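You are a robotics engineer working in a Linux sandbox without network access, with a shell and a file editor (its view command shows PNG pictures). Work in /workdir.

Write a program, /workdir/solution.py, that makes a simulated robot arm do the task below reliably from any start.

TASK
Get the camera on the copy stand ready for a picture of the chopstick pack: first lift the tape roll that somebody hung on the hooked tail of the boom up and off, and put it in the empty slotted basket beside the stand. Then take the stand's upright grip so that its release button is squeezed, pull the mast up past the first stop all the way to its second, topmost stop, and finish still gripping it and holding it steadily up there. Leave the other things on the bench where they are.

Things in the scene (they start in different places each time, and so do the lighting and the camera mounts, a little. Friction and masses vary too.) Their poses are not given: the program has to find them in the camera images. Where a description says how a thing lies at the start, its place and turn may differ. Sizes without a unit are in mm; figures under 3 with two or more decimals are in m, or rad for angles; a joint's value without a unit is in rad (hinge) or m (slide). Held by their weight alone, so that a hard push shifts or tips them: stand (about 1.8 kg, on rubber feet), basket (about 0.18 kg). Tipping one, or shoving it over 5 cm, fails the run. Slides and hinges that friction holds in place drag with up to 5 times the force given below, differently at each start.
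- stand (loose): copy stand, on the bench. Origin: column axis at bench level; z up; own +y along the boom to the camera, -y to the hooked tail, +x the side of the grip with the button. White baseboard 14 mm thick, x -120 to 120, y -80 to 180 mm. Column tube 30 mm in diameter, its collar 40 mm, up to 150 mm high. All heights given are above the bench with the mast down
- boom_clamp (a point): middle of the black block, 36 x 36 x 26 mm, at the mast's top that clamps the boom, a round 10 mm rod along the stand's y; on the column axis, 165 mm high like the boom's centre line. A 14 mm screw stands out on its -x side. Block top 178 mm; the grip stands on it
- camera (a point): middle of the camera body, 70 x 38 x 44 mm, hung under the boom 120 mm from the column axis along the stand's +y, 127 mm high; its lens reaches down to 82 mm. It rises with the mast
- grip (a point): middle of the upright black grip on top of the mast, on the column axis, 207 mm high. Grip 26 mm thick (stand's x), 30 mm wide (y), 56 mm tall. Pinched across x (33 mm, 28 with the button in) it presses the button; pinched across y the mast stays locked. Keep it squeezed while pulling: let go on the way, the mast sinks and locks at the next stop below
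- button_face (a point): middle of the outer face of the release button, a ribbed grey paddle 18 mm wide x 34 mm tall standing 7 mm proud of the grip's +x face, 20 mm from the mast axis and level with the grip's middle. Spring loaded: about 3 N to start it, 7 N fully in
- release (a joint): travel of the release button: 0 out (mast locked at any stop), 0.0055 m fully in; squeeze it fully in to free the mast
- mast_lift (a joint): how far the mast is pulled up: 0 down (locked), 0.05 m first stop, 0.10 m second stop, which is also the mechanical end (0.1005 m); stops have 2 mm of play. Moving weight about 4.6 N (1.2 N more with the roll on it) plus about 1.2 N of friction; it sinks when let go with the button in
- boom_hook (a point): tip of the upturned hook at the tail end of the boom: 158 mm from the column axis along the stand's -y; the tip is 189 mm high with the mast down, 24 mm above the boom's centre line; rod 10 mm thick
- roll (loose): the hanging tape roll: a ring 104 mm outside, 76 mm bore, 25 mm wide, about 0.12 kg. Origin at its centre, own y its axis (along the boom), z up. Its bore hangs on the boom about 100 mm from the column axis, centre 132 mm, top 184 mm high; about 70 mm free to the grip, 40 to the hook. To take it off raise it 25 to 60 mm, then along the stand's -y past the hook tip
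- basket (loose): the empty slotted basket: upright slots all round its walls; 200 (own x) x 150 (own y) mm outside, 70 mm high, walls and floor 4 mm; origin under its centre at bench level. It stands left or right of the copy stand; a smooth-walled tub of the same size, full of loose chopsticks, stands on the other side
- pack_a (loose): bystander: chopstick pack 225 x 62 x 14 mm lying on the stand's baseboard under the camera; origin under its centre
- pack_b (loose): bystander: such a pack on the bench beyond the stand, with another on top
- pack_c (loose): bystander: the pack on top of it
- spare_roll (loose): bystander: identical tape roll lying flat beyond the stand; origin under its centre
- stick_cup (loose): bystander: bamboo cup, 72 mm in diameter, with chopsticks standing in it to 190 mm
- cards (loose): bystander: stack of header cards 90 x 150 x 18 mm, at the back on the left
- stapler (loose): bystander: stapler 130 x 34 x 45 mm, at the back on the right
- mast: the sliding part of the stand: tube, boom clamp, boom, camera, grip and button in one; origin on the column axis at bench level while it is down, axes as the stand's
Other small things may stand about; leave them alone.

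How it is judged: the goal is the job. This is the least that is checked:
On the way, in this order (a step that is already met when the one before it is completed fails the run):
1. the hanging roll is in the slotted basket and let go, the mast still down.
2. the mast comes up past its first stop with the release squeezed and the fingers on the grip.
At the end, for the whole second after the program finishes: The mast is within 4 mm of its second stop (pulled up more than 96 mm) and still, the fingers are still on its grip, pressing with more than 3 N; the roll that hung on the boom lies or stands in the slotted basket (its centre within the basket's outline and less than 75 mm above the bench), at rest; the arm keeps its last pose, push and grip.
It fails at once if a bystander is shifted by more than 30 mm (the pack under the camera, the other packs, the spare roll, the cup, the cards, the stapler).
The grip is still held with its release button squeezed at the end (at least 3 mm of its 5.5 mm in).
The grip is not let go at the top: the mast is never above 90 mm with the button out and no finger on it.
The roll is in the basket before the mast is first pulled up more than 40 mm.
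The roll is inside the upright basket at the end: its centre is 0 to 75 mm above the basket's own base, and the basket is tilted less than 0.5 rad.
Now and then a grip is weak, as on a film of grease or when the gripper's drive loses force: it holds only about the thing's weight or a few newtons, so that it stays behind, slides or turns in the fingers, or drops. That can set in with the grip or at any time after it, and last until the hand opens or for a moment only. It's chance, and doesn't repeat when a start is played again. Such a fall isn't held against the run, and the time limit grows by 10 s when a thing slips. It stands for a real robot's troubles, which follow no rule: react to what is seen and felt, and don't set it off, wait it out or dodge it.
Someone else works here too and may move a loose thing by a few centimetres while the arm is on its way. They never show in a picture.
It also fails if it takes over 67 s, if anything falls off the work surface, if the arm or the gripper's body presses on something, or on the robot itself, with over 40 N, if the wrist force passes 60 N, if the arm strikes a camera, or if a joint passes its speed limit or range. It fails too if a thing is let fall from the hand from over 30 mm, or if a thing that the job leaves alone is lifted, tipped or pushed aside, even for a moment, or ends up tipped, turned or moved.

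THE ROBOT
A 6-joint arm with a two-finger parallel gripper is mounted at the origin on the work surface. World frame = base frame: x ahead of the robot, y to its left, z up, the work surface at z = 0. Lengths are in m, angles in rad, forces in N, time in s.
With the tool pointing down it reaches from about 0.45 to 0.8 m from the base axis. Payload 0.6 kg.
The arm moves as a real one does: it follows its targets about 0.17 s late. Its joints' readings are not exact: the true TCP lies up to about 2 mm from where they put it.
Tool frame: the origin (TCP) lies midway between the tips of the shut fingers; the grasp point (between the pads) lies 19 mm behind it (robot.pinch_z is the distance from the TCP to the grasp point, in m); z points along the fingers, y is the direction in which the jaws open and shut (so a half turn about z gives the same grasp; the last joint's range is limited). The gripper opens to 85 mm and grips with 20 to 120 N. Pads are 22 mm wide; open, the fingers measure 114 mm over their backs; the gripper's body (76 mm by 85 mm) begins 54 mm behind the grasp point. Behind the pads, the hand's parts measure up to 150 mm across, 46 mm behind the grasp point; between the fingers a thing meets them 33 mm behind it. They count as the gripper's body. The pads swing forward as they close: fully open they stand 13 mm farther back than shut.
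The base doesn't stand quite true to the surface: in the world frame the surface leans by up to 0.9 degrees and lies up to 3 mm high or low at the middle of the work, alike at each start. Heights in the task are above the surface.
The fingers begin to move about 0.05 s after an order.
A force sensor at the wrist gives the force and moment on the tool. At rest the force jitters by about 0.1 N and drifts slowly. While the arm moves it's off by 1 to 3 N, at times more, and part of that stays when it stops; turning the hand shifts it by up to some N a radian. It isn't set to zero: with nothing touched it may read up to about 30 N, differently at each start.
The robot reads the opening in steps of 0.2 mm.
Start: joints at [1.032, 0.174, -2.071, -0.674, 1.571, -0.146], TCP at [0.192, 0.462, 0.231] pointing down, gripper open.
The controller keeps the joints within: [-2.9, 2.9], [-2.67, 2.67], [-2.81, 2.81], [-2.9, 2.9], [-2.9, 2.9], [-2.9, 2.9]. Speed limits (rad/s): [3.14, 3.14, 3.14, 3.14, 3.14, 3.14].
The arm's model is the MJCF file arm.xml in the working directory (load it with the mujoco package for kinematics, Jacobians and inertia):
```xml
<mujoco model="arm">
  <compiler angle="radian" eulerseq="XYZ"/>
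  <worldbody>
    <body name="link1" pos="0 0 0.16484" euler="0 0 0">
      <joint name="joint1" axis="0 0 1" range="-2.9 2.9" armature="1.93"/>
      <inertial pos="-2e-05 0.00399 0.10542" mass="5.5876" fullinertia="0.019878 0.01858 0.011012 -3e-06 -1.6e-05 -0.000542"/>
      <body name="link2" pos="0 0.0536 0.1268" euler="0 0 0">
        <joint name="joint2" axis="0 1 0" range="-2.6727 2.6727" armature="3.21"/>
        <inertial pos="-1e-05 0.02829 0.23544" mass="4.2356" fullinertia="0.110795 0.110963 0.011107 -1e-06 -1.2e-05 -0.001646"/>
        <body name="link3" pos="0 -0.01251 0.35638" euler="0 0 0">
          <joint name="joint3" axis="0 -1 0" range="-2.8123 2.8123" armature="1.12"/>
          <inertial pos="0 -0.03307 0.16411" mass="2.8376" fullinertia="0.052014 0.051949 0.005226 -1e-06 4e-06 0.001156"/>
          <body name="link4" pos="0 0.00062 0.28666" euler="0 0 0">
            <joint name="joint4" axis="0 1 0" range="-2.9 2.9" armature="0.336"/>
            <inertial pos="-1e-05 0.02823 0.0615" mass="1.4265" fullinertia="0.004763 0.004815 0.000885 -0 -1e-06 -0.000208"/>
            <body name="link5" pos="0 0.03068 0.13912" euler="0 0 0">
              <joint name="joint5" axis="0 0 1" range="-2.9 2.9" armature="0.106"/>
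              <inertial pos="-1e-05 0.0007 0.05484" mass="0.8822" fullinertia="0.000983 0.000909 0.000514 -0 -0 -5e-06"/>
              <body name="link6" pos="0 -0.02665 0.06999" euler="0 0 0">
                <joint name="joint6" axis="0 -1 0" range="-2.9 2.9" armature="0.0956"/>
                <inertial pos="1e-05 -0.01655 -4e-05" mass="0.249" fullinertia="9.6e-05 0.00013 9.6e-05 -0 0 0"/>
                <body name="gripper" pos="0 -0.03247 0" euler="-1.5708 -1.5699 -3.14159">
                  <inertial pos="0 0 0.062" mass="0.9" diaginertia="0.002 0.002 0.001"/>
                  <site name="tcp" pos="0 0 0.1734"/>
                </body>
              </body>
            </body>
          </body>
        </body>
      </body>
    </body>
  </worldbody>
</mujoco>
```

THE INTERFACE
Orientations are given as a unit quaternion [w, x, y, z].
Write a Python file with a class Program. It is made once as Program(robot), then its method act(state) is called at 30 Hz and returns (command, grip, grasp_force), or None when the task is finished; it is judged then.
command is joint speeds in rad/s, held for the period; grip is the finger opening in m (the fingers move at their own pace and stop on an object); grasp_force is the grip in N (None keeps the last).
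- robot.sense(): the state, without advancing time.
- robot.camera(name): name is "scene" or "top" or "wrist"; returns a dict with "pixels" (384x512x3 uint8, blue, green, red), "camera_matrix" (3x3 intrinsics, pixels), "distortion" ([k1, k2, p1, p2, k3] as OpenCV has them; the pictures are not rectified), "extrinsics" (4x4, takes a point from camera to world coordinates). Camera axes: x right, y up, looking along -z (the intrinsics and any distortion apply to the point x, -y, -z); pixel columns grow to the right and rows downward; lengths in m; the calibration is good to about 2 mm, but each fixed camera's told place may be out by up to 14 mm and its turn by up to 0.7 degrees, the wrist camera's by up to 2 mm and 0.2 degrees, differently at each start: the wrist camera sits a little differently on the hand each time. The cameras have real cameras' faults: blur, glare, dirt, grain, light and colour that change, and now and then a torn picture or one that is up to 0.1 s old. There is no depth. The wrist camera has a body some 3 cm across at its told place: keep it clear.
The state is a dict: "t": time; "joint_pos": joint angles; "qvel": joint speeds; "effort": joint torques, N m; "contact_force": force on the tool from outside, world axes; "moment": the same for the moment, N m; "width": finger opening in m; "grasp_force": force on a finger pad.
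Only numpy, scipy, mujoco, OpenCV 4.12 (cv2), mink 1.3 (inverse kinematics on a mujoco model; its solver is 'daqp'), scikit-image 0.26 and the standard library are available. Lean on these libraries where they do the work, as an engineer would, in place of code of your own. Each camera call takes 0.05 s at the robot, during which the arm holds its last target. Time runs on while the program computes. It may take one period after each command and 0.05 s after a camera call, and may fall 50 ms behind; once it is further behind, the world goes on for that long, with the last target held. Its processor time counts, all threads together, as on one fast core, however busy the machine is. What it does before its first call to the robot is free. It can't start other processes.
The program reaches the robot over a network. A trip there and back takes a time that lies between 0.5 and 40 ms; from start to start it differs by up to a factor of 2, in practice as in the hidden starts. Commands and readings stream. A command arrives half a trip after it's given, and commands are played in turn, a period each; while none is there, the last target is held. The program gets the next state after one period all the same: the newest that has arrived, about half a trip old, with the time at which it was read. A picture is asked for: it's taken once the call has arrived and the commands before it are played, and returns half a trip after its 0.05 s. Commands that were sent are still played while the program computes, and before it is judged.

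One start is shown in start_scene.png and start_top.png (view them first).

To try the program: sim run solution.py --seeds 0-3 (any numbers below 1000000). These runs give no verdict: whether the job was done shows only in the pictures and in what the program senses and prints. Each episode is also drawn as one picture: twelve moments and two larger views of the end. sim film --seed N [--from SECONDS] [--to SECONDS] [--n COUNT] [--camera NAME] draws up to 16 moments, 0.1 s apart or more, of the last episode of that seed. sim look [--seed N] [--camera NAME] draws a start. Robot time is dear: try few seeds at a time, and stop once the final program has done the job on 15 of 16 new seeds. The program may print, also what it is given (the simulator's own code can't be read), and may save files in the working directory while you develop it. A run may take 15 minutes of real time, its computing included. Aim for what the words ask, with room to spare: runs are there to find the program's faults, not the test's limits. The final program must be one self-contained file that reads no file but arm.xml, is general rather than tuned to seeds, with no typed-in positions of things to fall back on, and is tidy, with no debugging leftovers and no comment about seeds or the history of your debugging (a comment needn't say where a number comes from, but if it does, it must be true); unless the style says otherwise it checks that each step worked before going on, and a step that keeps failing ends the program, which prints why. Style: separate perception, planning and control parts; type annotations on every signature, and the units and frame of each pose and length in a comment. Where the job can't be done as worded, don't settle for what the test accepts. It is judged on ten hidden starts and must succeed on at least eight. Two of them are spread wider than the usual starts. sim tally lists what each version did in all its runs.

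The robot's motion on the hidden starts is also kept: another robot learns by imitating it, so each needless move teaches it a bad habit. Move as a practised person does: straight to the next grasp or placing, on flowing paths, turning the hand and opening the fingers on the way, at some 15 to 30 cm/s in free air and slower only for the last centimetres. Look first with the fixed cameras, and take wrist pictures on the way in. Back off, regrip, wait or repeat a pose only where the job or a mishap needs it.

View /workdir/start_scene.png

View /workdir/start_top.png

```bash
cd /workdir; ls -la; cat arm.xml; sim --help; sim run --help; sim look --help; sim film --help; nproc; python -V
```

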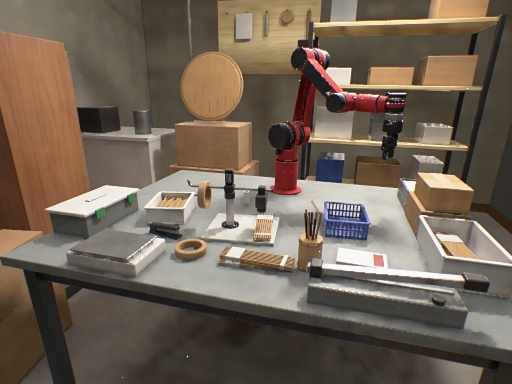

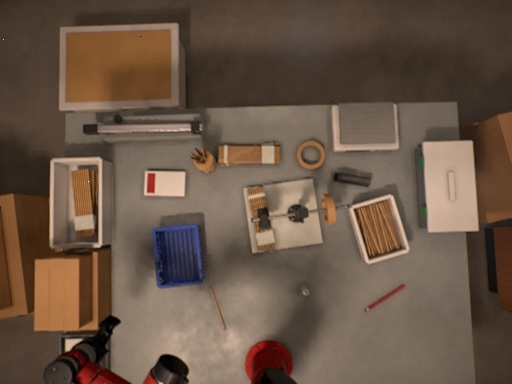

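```text
total 504
drwxr-xr-x  3 agent agent   4096 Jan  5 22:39 .
drwxr-xr-x 23 root  root    4096 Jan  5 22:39 ..
-rw-r--r--  1 agent agent   2100 Jan  1  1970 arm.xml
drwxr-xr-x  2 agent agent   4096 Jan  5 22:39 pics
-rw-r--r--  1 agent agent 265898 Jan  1  1970 start_scene.png
-rw-r--r--  1 agent agent 229703 Jan  1  1970 start_top.png
<mujoco model="arm">
  <compiler angle="radian" eulerseq="XYZ"/>
  <worldbody>
    <body name="link1" pos="0 0 0.16484" euler="0 0 0">
      <joint name="joint1" axis="0 0 1" range="-2.9 2.9" armature="1.93"/>
      <inertial pos="-2e-05 0.00399 0.10542" mass="5.5876" fullinertia="0.019878 0.01858 0.011012 -3e-06 -1.6e-05 -0.000542"/>
      <body name="link2" pos="0 0.0536 0.1268" euler="0 0 0">
        <joint name="joint2" axis="0 1 0" range="-2.6727 2.6727" armature="3.21"/>
        <inertial pos="-1e-05 0.02829 0.23544" mass="4.2356" fullinertia="0.110795 0.110963 0.011107 -1e-06 -1.2e-05 -0.001646"/>
        <body name="link3" pos="0 -0.01251 0.35638" euler="0 0 0">
          <joint name="joint3" axis="0 -1 0" range="-2.8123 2.8123" armature="1.12"/>
          <inertial pos="0 -0.03307 0.16411" mass="2.8376" fullinertia="0.052014 0.051949 0.005226 -1e-06 4e-06 0.001156"/>
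          <body name="link4" pos="0 0.00062 0.28666" euler="0 0 0">
            <joint name="joint4" axis="0 1 0" range="-2.9 2.9" armature="0.336"/>
            <inertial pos="-1e-05 0.02823 0.0615" mass="1.4265" fullinertia="0.004763 0.004815 0.000885 -0 -1e-06 -0.000208"/>
            <body name="link5" pos="0 0.03068 0.13912" euler="0 0 0">
              <joint name="joint5" axis="0 0 1" range="-2.9 2.9" armature="0.106"/>
              <inertial pos="-1e-05 0.0007 0.05484" mass="0.8822" fullinertia="0.000983 0.000909 0.000514 -0 -0 -5e-06"/>
              <body name="link6" pos="0 -0.02665 0.06999" euler="0 0 0">
                <joint name="joint6" axis="0 -1 0" range="-2.9 2.9" armature="0.0956"/>
                <inertial pos="1e-05 -0.01655 -4e-05" mass="0.249" fullinertia="9.6e-05 0.00013 9.6e-05 -0 0 0"/>
                <body name="gripper" pos="0 -0.03247 0" euler="-1.5708 -1.5699 -3.14159">
                  <inertial pos="0 0 0.062" mass="0.9" diaginertia="0.002 0.002 0.001"/>
                  <site name="tcp" pos="0 0 0.1734"/>
                </body>
              </body>
            </body>
          </body>
        </body>
      </body>
    </body>
  </worldbody>
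</mujoco>usage: sim [-h] {run,look,film,tally} ...

positional arguments:
  {run,look,film,tally}

options:
  -h, --help            show this help message and exit
usage: sim run [-h] [--seeds SEEDS] [--film] program

positional arguments:
  program

options:
  -h, --help     show this help message and exit
  --seeds SEEDS
  --film
usage: sim look [-h] [--seed SEED] [--camera CAMERA]

options:
  -h, --help       show this help message and exit
  --seed SEED
  --camera CAMERA
usage: sim film [-h] [--seed SEED] [--from START] [--to STOP] [--n N]
                [--camera CAMERA]

options:
  -h, --help       show this help message and exit
  --seed SEED
  --from START
  --to STOP
  --n N
  --camera CAMERA
4
Python 3.13.15
```

```bash
cd /workdir; mkdir -p dev data; cat > dev/grab.py <<'E'
import numpy as np, pickle, time, os, sys
class Program:
    def __init__(s, robot):
        s.r=robot
        d={n:robot.camera(n) for n in ("top","scene","wrist")}
        d['top2']=robot.camera('top'); d['scene2']=robot.camera('scene')
        d['state']=robot.sense()
        np.set_printoptions(precision=4,suppress=True)
        print([a for a in dir(robot) if not a.startswith('_')], robot.pinch_z)
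        print(d['state'])
        for n in ("top","scene","wrist"):
            print(n,{k:v for k,v in d[n].items() if k!='pixels'})
        fn='/workdir/data/start_%d.pkl'%time.time_ns()
        pickle.dump(d,open(fn,'wb')); print(fn)
    def act(s,st): return None
E
time sim run dev/grab.py --seeds 0-1; ls -la data pics; sim tally
```

```text
seed 0: ran (1.62 s)
  peaks (forces smoothed over 0.04 s; joint_speed as a share of its limit): {'wrist_N': 0.05, 'joint_speed': 0.0}
  printed:
    ['MotionError', 'camera', 'pinch_z', 'sense'] 0.0187
    {'t': 0.3167, 'joint_pos': array([ 1.0317,  0.1737, -2.08  , -0.6685,  1.5708, -0.1462]), 'qvel': array([ 0.0007,  0.0005,  0.0014, -0.0001,  0.0004,  0.0022]), 'effort': array([  0.0238, -24.57  ,  15.6813,  -4.6473,  -0.0013,  -0.0062]), 'contact_force': array([ 2.8849,  5.4785, -9.3412]), 'moment': array([ 0.1345, -0.1766, -0.0585]), 'grasp_force': 0.0, 'width': 0.08537399999999999}
    top {'camera_matrix': array([[345.12  ,   0.    , 263.2173],
           [  0.    , 344.7467, 191.98  ],
           [  0.    ,   0.    ,   1.    ]]), 'distortion': array([-0.0546,  0.0641,  0.0003, -0.    , -0.0207]), 'extrinsics': array([[-0.013 ,  0.9977, -0.0673,  0.5282],
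           [-0.9999, -0.0133, -0.0042, -0.0098],
           [-0.0051,  0.0672,  0.9977,  1.2802],
           [ 0.    ,  0.    ,  0.    ,  1.    ]])}
    scene {'camera_matrix': array([[313.704,   0.   , 260.084],
           [  0.   , 313.304, 197.78 ],
           [  0.   ,   0.   ,   1.   ]]), 'distortion': array([-0.0497,  0.0605,  0.0004,  0.0007, -0.0203]), 'extrinsics': array([[-0.2559, -0.3555,  0.899 ,  1.5854],
           [ 0.9665, -0.1125,  0.2307,  0.2665],
           [ 0.0191,  0.9279,  0.3723,  0.5539],
           [ 0.    ,  0.    ,  0.    ,  1.    ]])}
    wrist {'camera_matrix': array([[311.936,   0.   , 254.86 ],
           [  0.   , 311.504, 191.34 ],
           [  0.   ,   0.   ,   1.   ]]), 'distortion': array([-0.0542,  0.0625,  0.0002,  0.0003, -0.0209]), 'extrinsics': array([[ 0.9238,  0.3655,  0.1136,  0.1976],
           [-0.3828,  0.8837,  0.2692,  0.5326],
           [-0.002 , -0.2922,  0.9564,  0.3691],
           [ 0.    ,  0.    ,  0.    ,  1.    ]])}
    /workdir/data/start_1799213745794171501.pkl
seed 1: ran (1.62 s)
  peaks (forces smoothed over 0.04 s; joint_speed as a share of its limit): {'wrist_N': 0.05, 'joint_speed': 0.0}
  printed:
    ['MotionError', 'camera', 'pinch_z', 'sense'] 0.0187
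    {'t': 0.3167, 'joint_pos': array([ 1.0317,  0.1737, -2.08  , -0.6685,  1.5708, -0.1462]), 'qvel': array([-0.0024, -0.    , -0.0006, -0.0008, -0.0003,  0.0008]), 'effort': array([  0.0167, -24.5705,  15.6854,  -4.6446,   0.0041,   0.0018]), 'contact_force': array([ 0.7938, -5.3683, -2.3699]), 'moment': array([-0.0541,  0.0157, -0.0709]), 'grasp_force': 0.0, 'width': 0.08537399999999999}
    top {'camera_matrix': array([[345.12  ,   0.    , 263.2173],
           [  0.    , 344.7467, 191.98  ],
           [  0.    ,   0.    ,   1.    ]]), 'distortion': array([-0.0546,  0.0641,  0.0003, -0.    , -0.0207]), 'extrinsics': array([[-0.0198,  0.9968, -0.0779,  0.5007],
           [-0.9997, -0.0209, -0.0125,  0.0037],
           [-0.0141,  0.0776,  0.9969,  1.2949],
           [ 0.    ,  0.    ,  0.    ,  1.    ]])}
    scene {'camera_matrix': array([[313.704,   0.   , 260.084],
           [  0.   , 313.304, 197.78 ],
           [  0.   ,   0.   ,   1.   ]]), 'distortion': array([-0.0497,  0.0605,  0.0004,  0.0007, -0.0203]), 'extrinsics': array([[-0.2325, -0.3403,  0.9111,  1.5918],
           [ 0.9724, -0.0981,  0.2115,  0.2477],
           [ 0.0174,  0.9352,  0.3537,  0.5078],
           [ 0.    ,  0.    ,  0.    ,  1.    ]])}
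    wrist {'camera_matrix': array([[311.936,   0.   , 254.86 ],
           [  0.   , 311.504, 191.34 ],
           [  0.   ,   0.   ,   1.   ]]), 'distortion': array([-0.0542,  0.0625,  0.0002,  0.0003, -0.0209]), 'extrinsics': array([[ 0.9238,  0.3655,  0.1136,  0.1976],
           [-0.3828,  0.8837,  0.2692,  0.5326],
           [-0.002 , -0.2922,  0.9563,  0.369 ],
           [ 0.    ,  0.    ,  0.    ,  1.    ]])}
    /workdir/data/start_1799213745770026773.pkl
2 run
data:
total 5776
drwxr-xr-x 2 agent agent    4096 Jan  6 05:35 .
drwxr-xr-x 5 agent agent    4096 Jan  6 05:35 ..
-rw-r--r-- 1 agent agent 2951789 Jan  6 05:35 start_1799213745770026773.pkl
-rw-r--r-- 1 agent agent 2951789 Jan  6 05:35 start_1799213745794171501.pkl

pics:
total 8
drwxr-xr-x 2 agent agent 4096 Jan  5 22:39 .
drwxr-xr-x 5 agent agent 4096 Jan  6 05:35 ..
version 1, dev/grab.py: 2 runs, on seeds 0-1; peak wrist force 0 N, highest fall 0 mm, largest shift of a thing to be left alone 0 mm
The program as it stands hasn't run.

real	0m3.591s
user	0m0.018s
sys	0m0.007s
```

```bash
cd /workdir; for s in 2 3; do sim look --seed $s; done; sim look --seed 2 --camera wrist; sim look --seed 2 --camera foo; ls -la pics . ; python -c "
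import cv2,glob
for f in glob.glob('pics/*'): print(f,cv2.imread(f).shape)"; sim tally
```

```text
picture: /workdir/pics/look_1.png
picture: /workdir/pics/look_2.png
picture: /workdir/pics/look_3.png
.:
total 512
drwxr-xr-x  5 agent agent   4096 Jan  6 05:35 .
drwxr-xr-x 23 root  root    4096 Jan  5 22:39 ..
-rw-r--r--  1 agent agent   2100 Jan  1  1970 arm.xml
drwxr-xr-x  2 agent agent   4096 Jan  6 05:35 data
drwxr-xr-x  2 agent agent   4096 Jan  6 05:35 dev
drwxr-xr-x  2 agent agent   4096 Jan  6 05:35 pics
-rw-r--r--  1 agent agent 265898 Jan  1  1970 start_scene.png
-rw-r--r--  1 agent agent 229703 Jan  1  1970 start_top.png

pics:
total 724
drwxr-xr-x 2 agent agent   4096 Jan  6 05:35 .
drwxr-xr-x 5 agent agent   4096 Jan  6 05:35 ..
-rw-r--r-- 1 agent agent 243921 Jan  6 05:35 look_1.png
-rw-r--r-- 1 agent agent 257511 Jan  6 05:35 look_2.png
-rw-r--r-- 1 agent agent 227058 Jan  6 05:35 look_3.png
pics/look_3.png (384, 512, 3)
pics/look_1.png (384, 512, 3)
pics/look_2.png (384, 512, 3)
version 1, dev/grab.py: 2 runs, on seeds 0-1; peak wrist force 0 N, highest fall 0 mm, largest shift of a thing to be left alone 0 mm
The program as it stands hasn't run.
refused: cameras: scene, top, wrist
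```

```bash
cd /workdir; mv data/start_1799213745794171501.pkl data/s0.pkl; mv data/start_1799213745770026773.pkl data/s1.pkl
cat > dev/grab.py <<'E'
import pickle, time
class Program:
    def __init__(s, robot):
        d={n:robot.camera(n) for n in ("top","scene","wrist")}
        d['top2']=robot.camera('top'); d['scene2']=robot.camera('scene')
        d['state']=robot.sense()
        fn='/workdir/data/start_%d.pkl'%time.time_ns()
        pickle.dump(d,open(fn,'wb')); print(fn)
    def act(s,st): return None
E
cat > dev/ren.py <<'E'
import sys,re,os
pre=sys.argv[1]
for l in sys.stdin:
    m=re.match(r'seed (\d+)',l)
    if m: s=m.group(1)
    m=re.search(r'(/workdir/data/\S+\.pkl)',l)
    if m: os.rename(m.group(1),f'/workdir/data/{pre}{s}.pkl')
    elif len(sys.argv)>2: print(l,end='')
E
sim run dev/grab.py --seeds 2-17 | python dev/ren.py s
python -c "
import cv2,pickle,numpy as np
D=[pickle.load(open(f'data/s{i}.pkl','rb')) for i in range(18)]
for c in ('top','scene'):
  for k in range(2):
    cv2.imwrite(f'pics/{c}{k}.png',np.vstack([np.hstack([D[9*k+3*r+i][c]['pixels'] for i in range(3)]) for r in range(3)]))
"
```

View /workdir/pics/top0.png

View /workdir/pics/top1.png

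View /workdir/pics/scene0.png

View /workdir/pics/look_3.png

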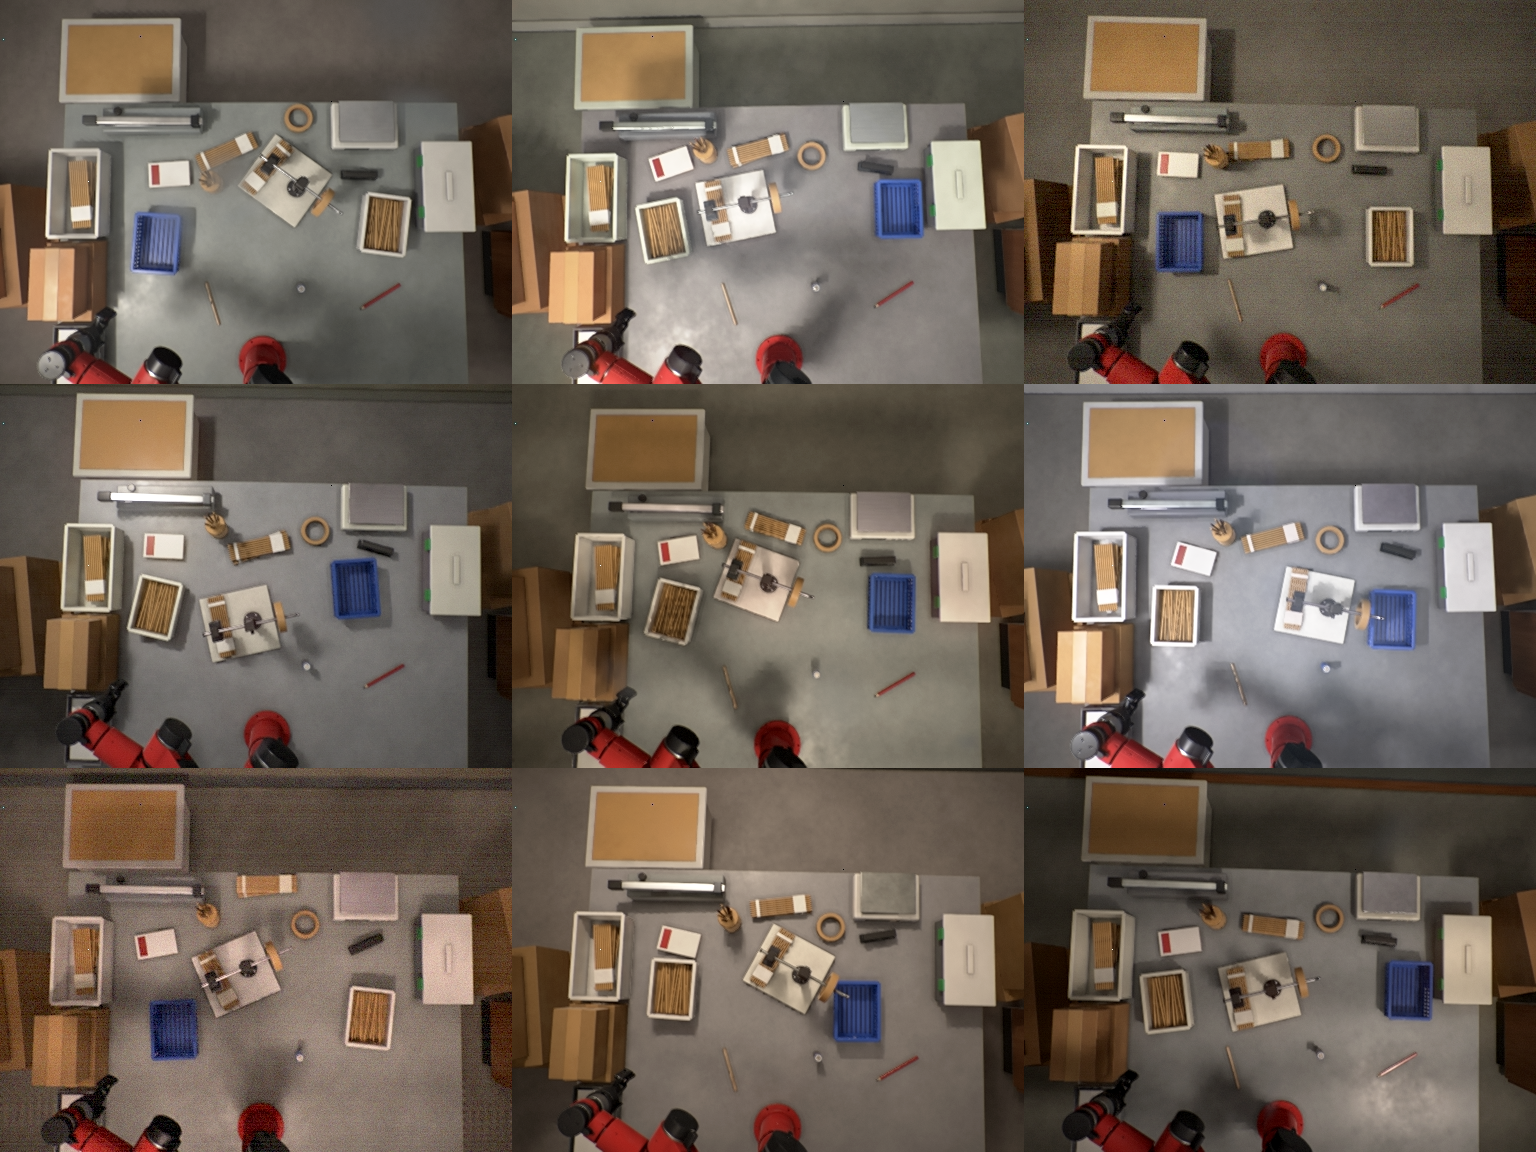

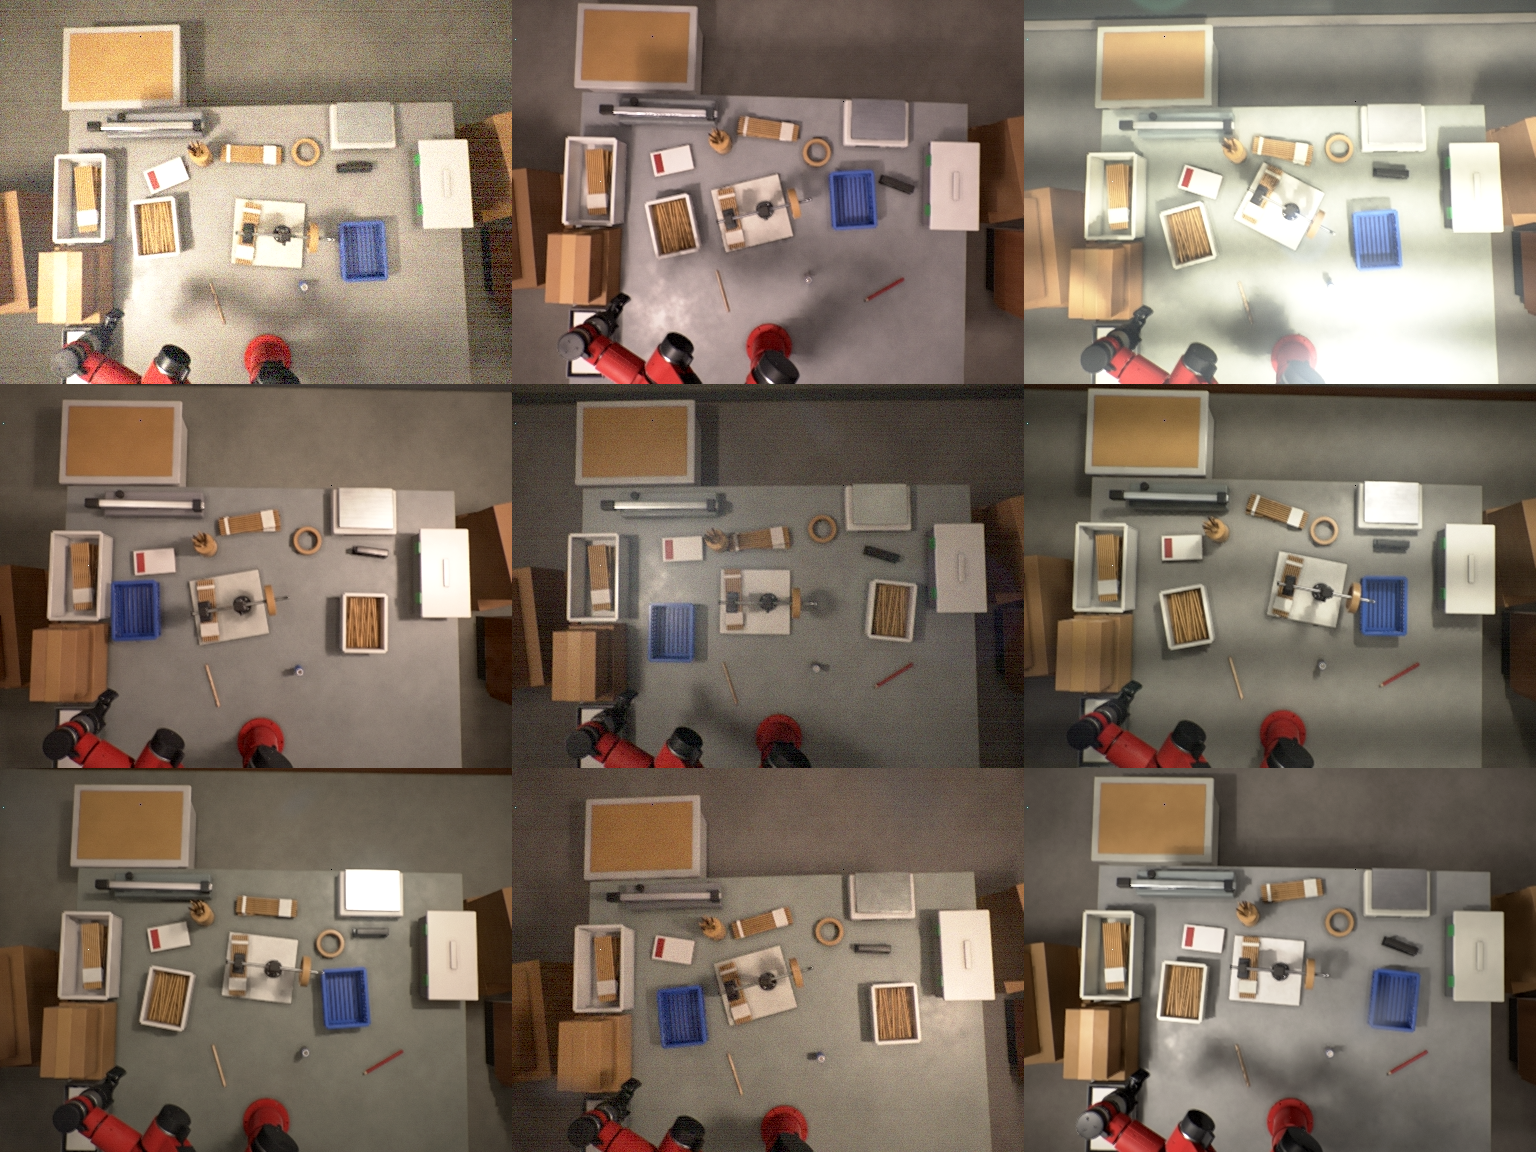

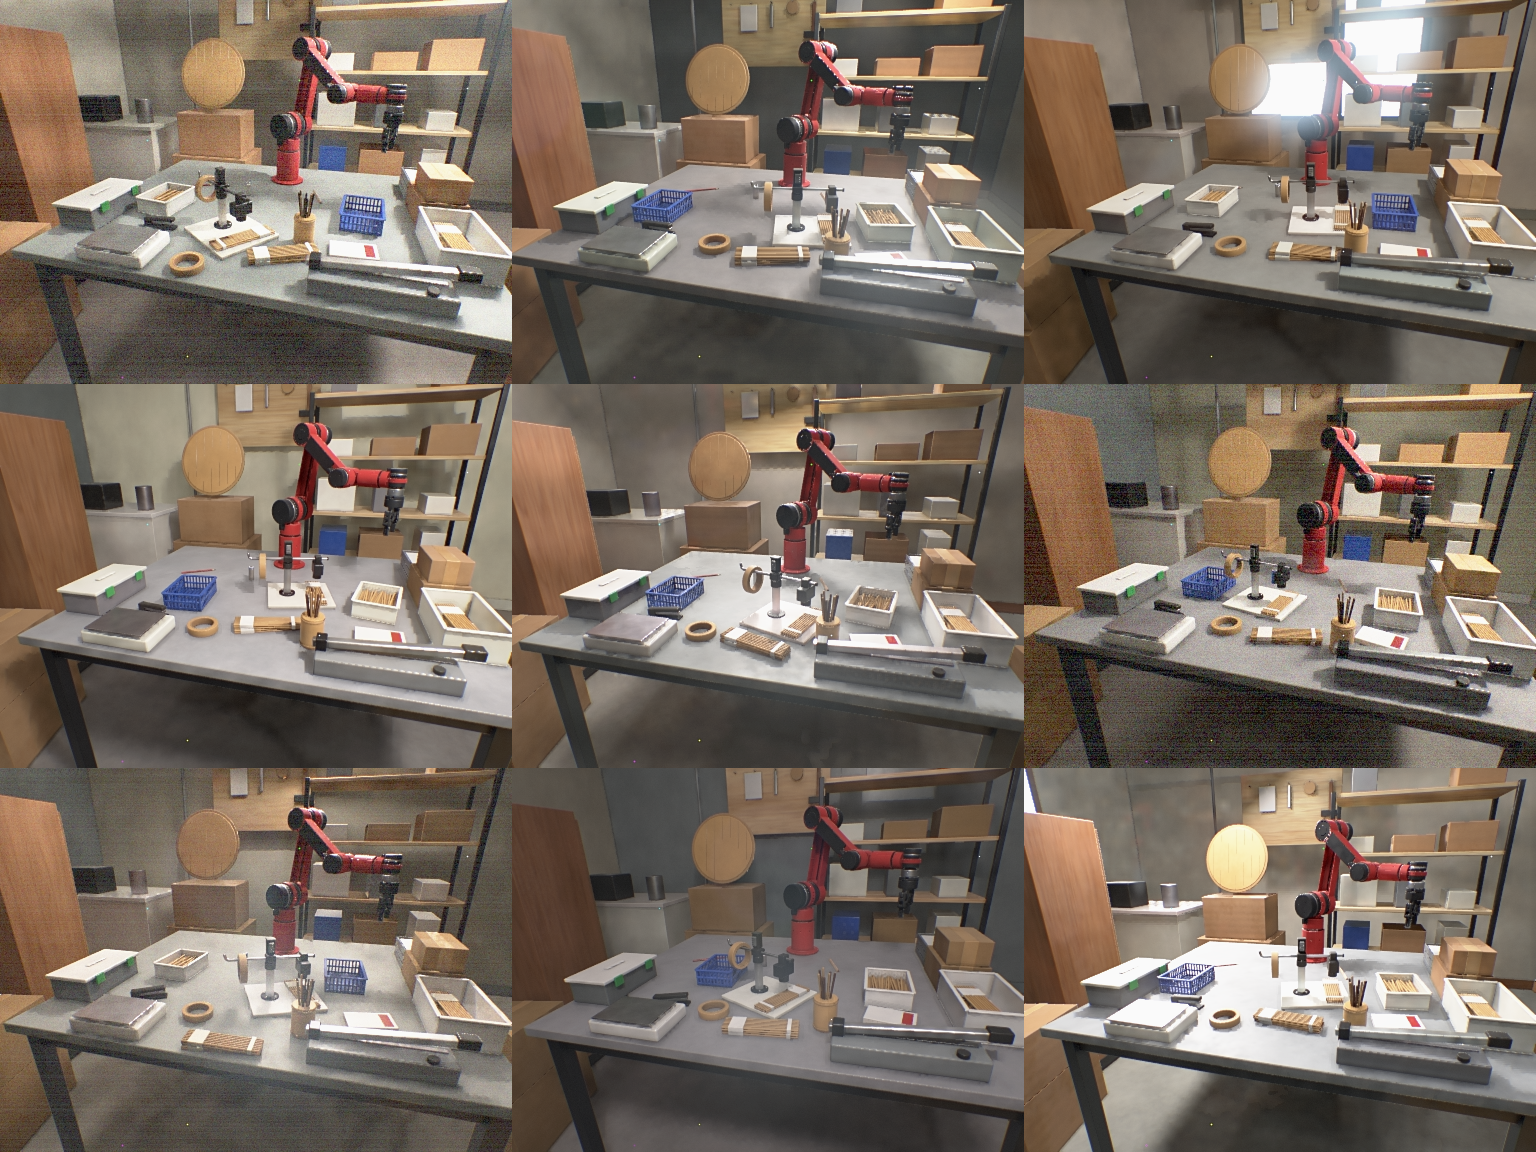

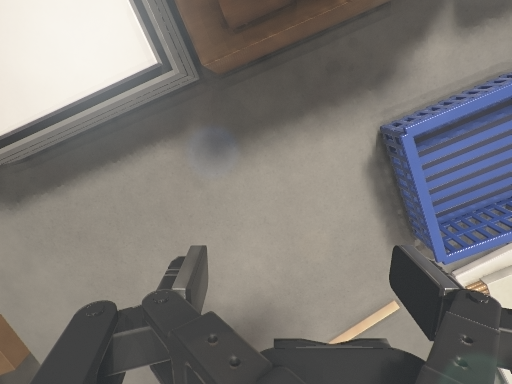

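```bash
cd /workdir; cat > dev/t1.py <<'E'
import cv2,pickle,numpy as np,mujoco
np.set_printoptions(precision=4,suppress=True)
D=[pickle.load(open(f'data/s{i}.pkl','rb')) for i in range(18)]
m=mujoco.MjModel.from_xml_path('arm.xml');d=mujoco.MjData(m)
for x in D[:4]:
    d.qpos[:]=x['state']['joint_pos'];mujoco.mj_kinematics(m,d)
    T=np.eye(4);T[:3,:3]=d.site_xmat[0].reshape(3,3);T[:3,3]=d.site_xpos[0]
    print(np.linalg.inv(T)@x['wrist']['extrinsics'])
print(T); print(d.xpos)
for x in D: print(x['top']['extrinsics'][:3,3],x['scene']['extrinsics'][:3,3],x['state']['t'])
def proj(c,P):
    E=c['extrinsics'];p=(np.array(P)-E[:3,3])@E[:3,:3]*[1,-1,-1]
    return cv2.projectPoints(p.reshape(-1,3),np.zeros(3),np.zeros(3),c['camera_matrix'],c['distortion'])[0].reshape(-1,2)
rows=[]
for c in('top','scene'):
  r=[]
  for i in (3,4,12):
    u,v=proj(D[i][c],[.55,0.0,.1])[0].astype(int)
    r.append(cv2.resize(D[i][c]['pixels'][v-64:v+64,u-64:u+64],None,fx=4,fy=4,interpolation=cv2.INTER_CUBIC))
  rows.append(np.hstack(r))
cv2.imwrite('pics/z.png',np.vstack(rows))
cv2.imwrite('pics/w.png',np.vstack([np.hstack([D[3*r+i]['wrist']['pixels'] for i in range(3)]) for r in range(3)]))
E
python dev/t1.py
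```

View /workdir/pics/z.png

View /workdir/pics/w.png

```text
[[ 0.001   0.9604  0.2785  0.0706]
 [ 1.     -0.0009 -0.0004 -0.0215]
 [-0.0001  0.2785 -0.9604 -0.1438]
 [ 0.      0.      0.      1.    ]]
[[ 0.0009  0.9604  0.2786  0.0706]
 [ 1.     -0.0008 -0.0004 -0.0215]
 [-0.0001  0.2786 -0.9604 -0.1438]
 [ 0.      0.      0.      1.    ]]
[[ 0.001   0.9604  0.2786  0.0706]
 [ 1.     -0.0009 -0.0004 -0.0215]
 [-0.0001  0.2786 -0.9604 -0.1438]
 [ 0.      0.      0.      1.    ]]
[[ 0.001   0.9604  0.2786  0.0706]
 [ 1.     -0.0009 -0.0004 -0.0215]
 [-0.0001  0.2786 -0.9604 -0.1438]
 [ 0.      0.      0.      1.    ]]
[[ 0.3836  0.9235 -0.0074  0.1893]
 [ 0.9234 -0.3837 -0.0123  0.4574]
 [-0.0142 -0.0021 -0.9999  0.2263]
 [ 0.      0.      0.      1.    ]]
[[ 0.      0.      0.    ]
 [ 0.      0.      0.1648]
 [-0.046   0.0275  0.2916]
 [-0.0036  0.074   0.6427]
 [ 0.11    0.2651  0.4618]
 [ 0.1551  0.4002  0.4598]
 [ 0.1908  0.46    0.4321]
 [ 0.1905  0.4596  0.3996]]
[ 0.5282 -0.0098  1.2802] [1.5854 0.2665 0.5539] 0.3167
[0.5007 0.0037 1.2949] [1.5918 0.2477 0.5078] 0.3167
[0.5191 0.0167 1.3093] [1.6022 0.2792 0.5319] 0.325
[0.5312 0.0004 1.3085] [1.604  0.2656 0.5337] 0.3083
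[ 0.5034 -0.0106  1.2947] [1.6007 0.2882 0.5403] 0.3083
[0.5149 0.013  1.2849] [1.5956 0.2594 0.5365] 0.3
[ 0.5385 -0.0111  1.293 ] [1.589  0.2675 0.5453] 0.3
[ 0.4956 -0.0099  1.2809] [1.5776 0.2562 0.5098] 0.3083
[0.5367 0.0057 1.2976] [1.6234 0.2708 0.5093] 0.3083
[0.5203 0.0048 1.3036] [1.5881 0.278  0.5229] 0.3083
[ 0.5423 -0.0135  1.3068] [1.5885 0.2787 0.536 ] 0.3083
[ 0.5075 -0.0073  1.3087] [1.5787 0.2852 0.533 ] 0.3
[0.5203 0.0087 1.2889] [1.5905 0.2789 0.5419] 0.3
[0.539  0.001  1.3082] [1.6058 0.2738 0.5391] 0.3167
[0.5349 0.0077 1.2967] [1.6019 0.2628 0.5284] 0.3
[0.5167 0.004  1.3063] [1.5848 0.2433 0.5167] 0.325
[ 0.5099 -0.0217  1.3015] [1.6122 0.2698 0.515 ] 0.3083
[0.5383 0.0159 1.287 ] [1.6024 0.2602 0.5364] 0.3
```

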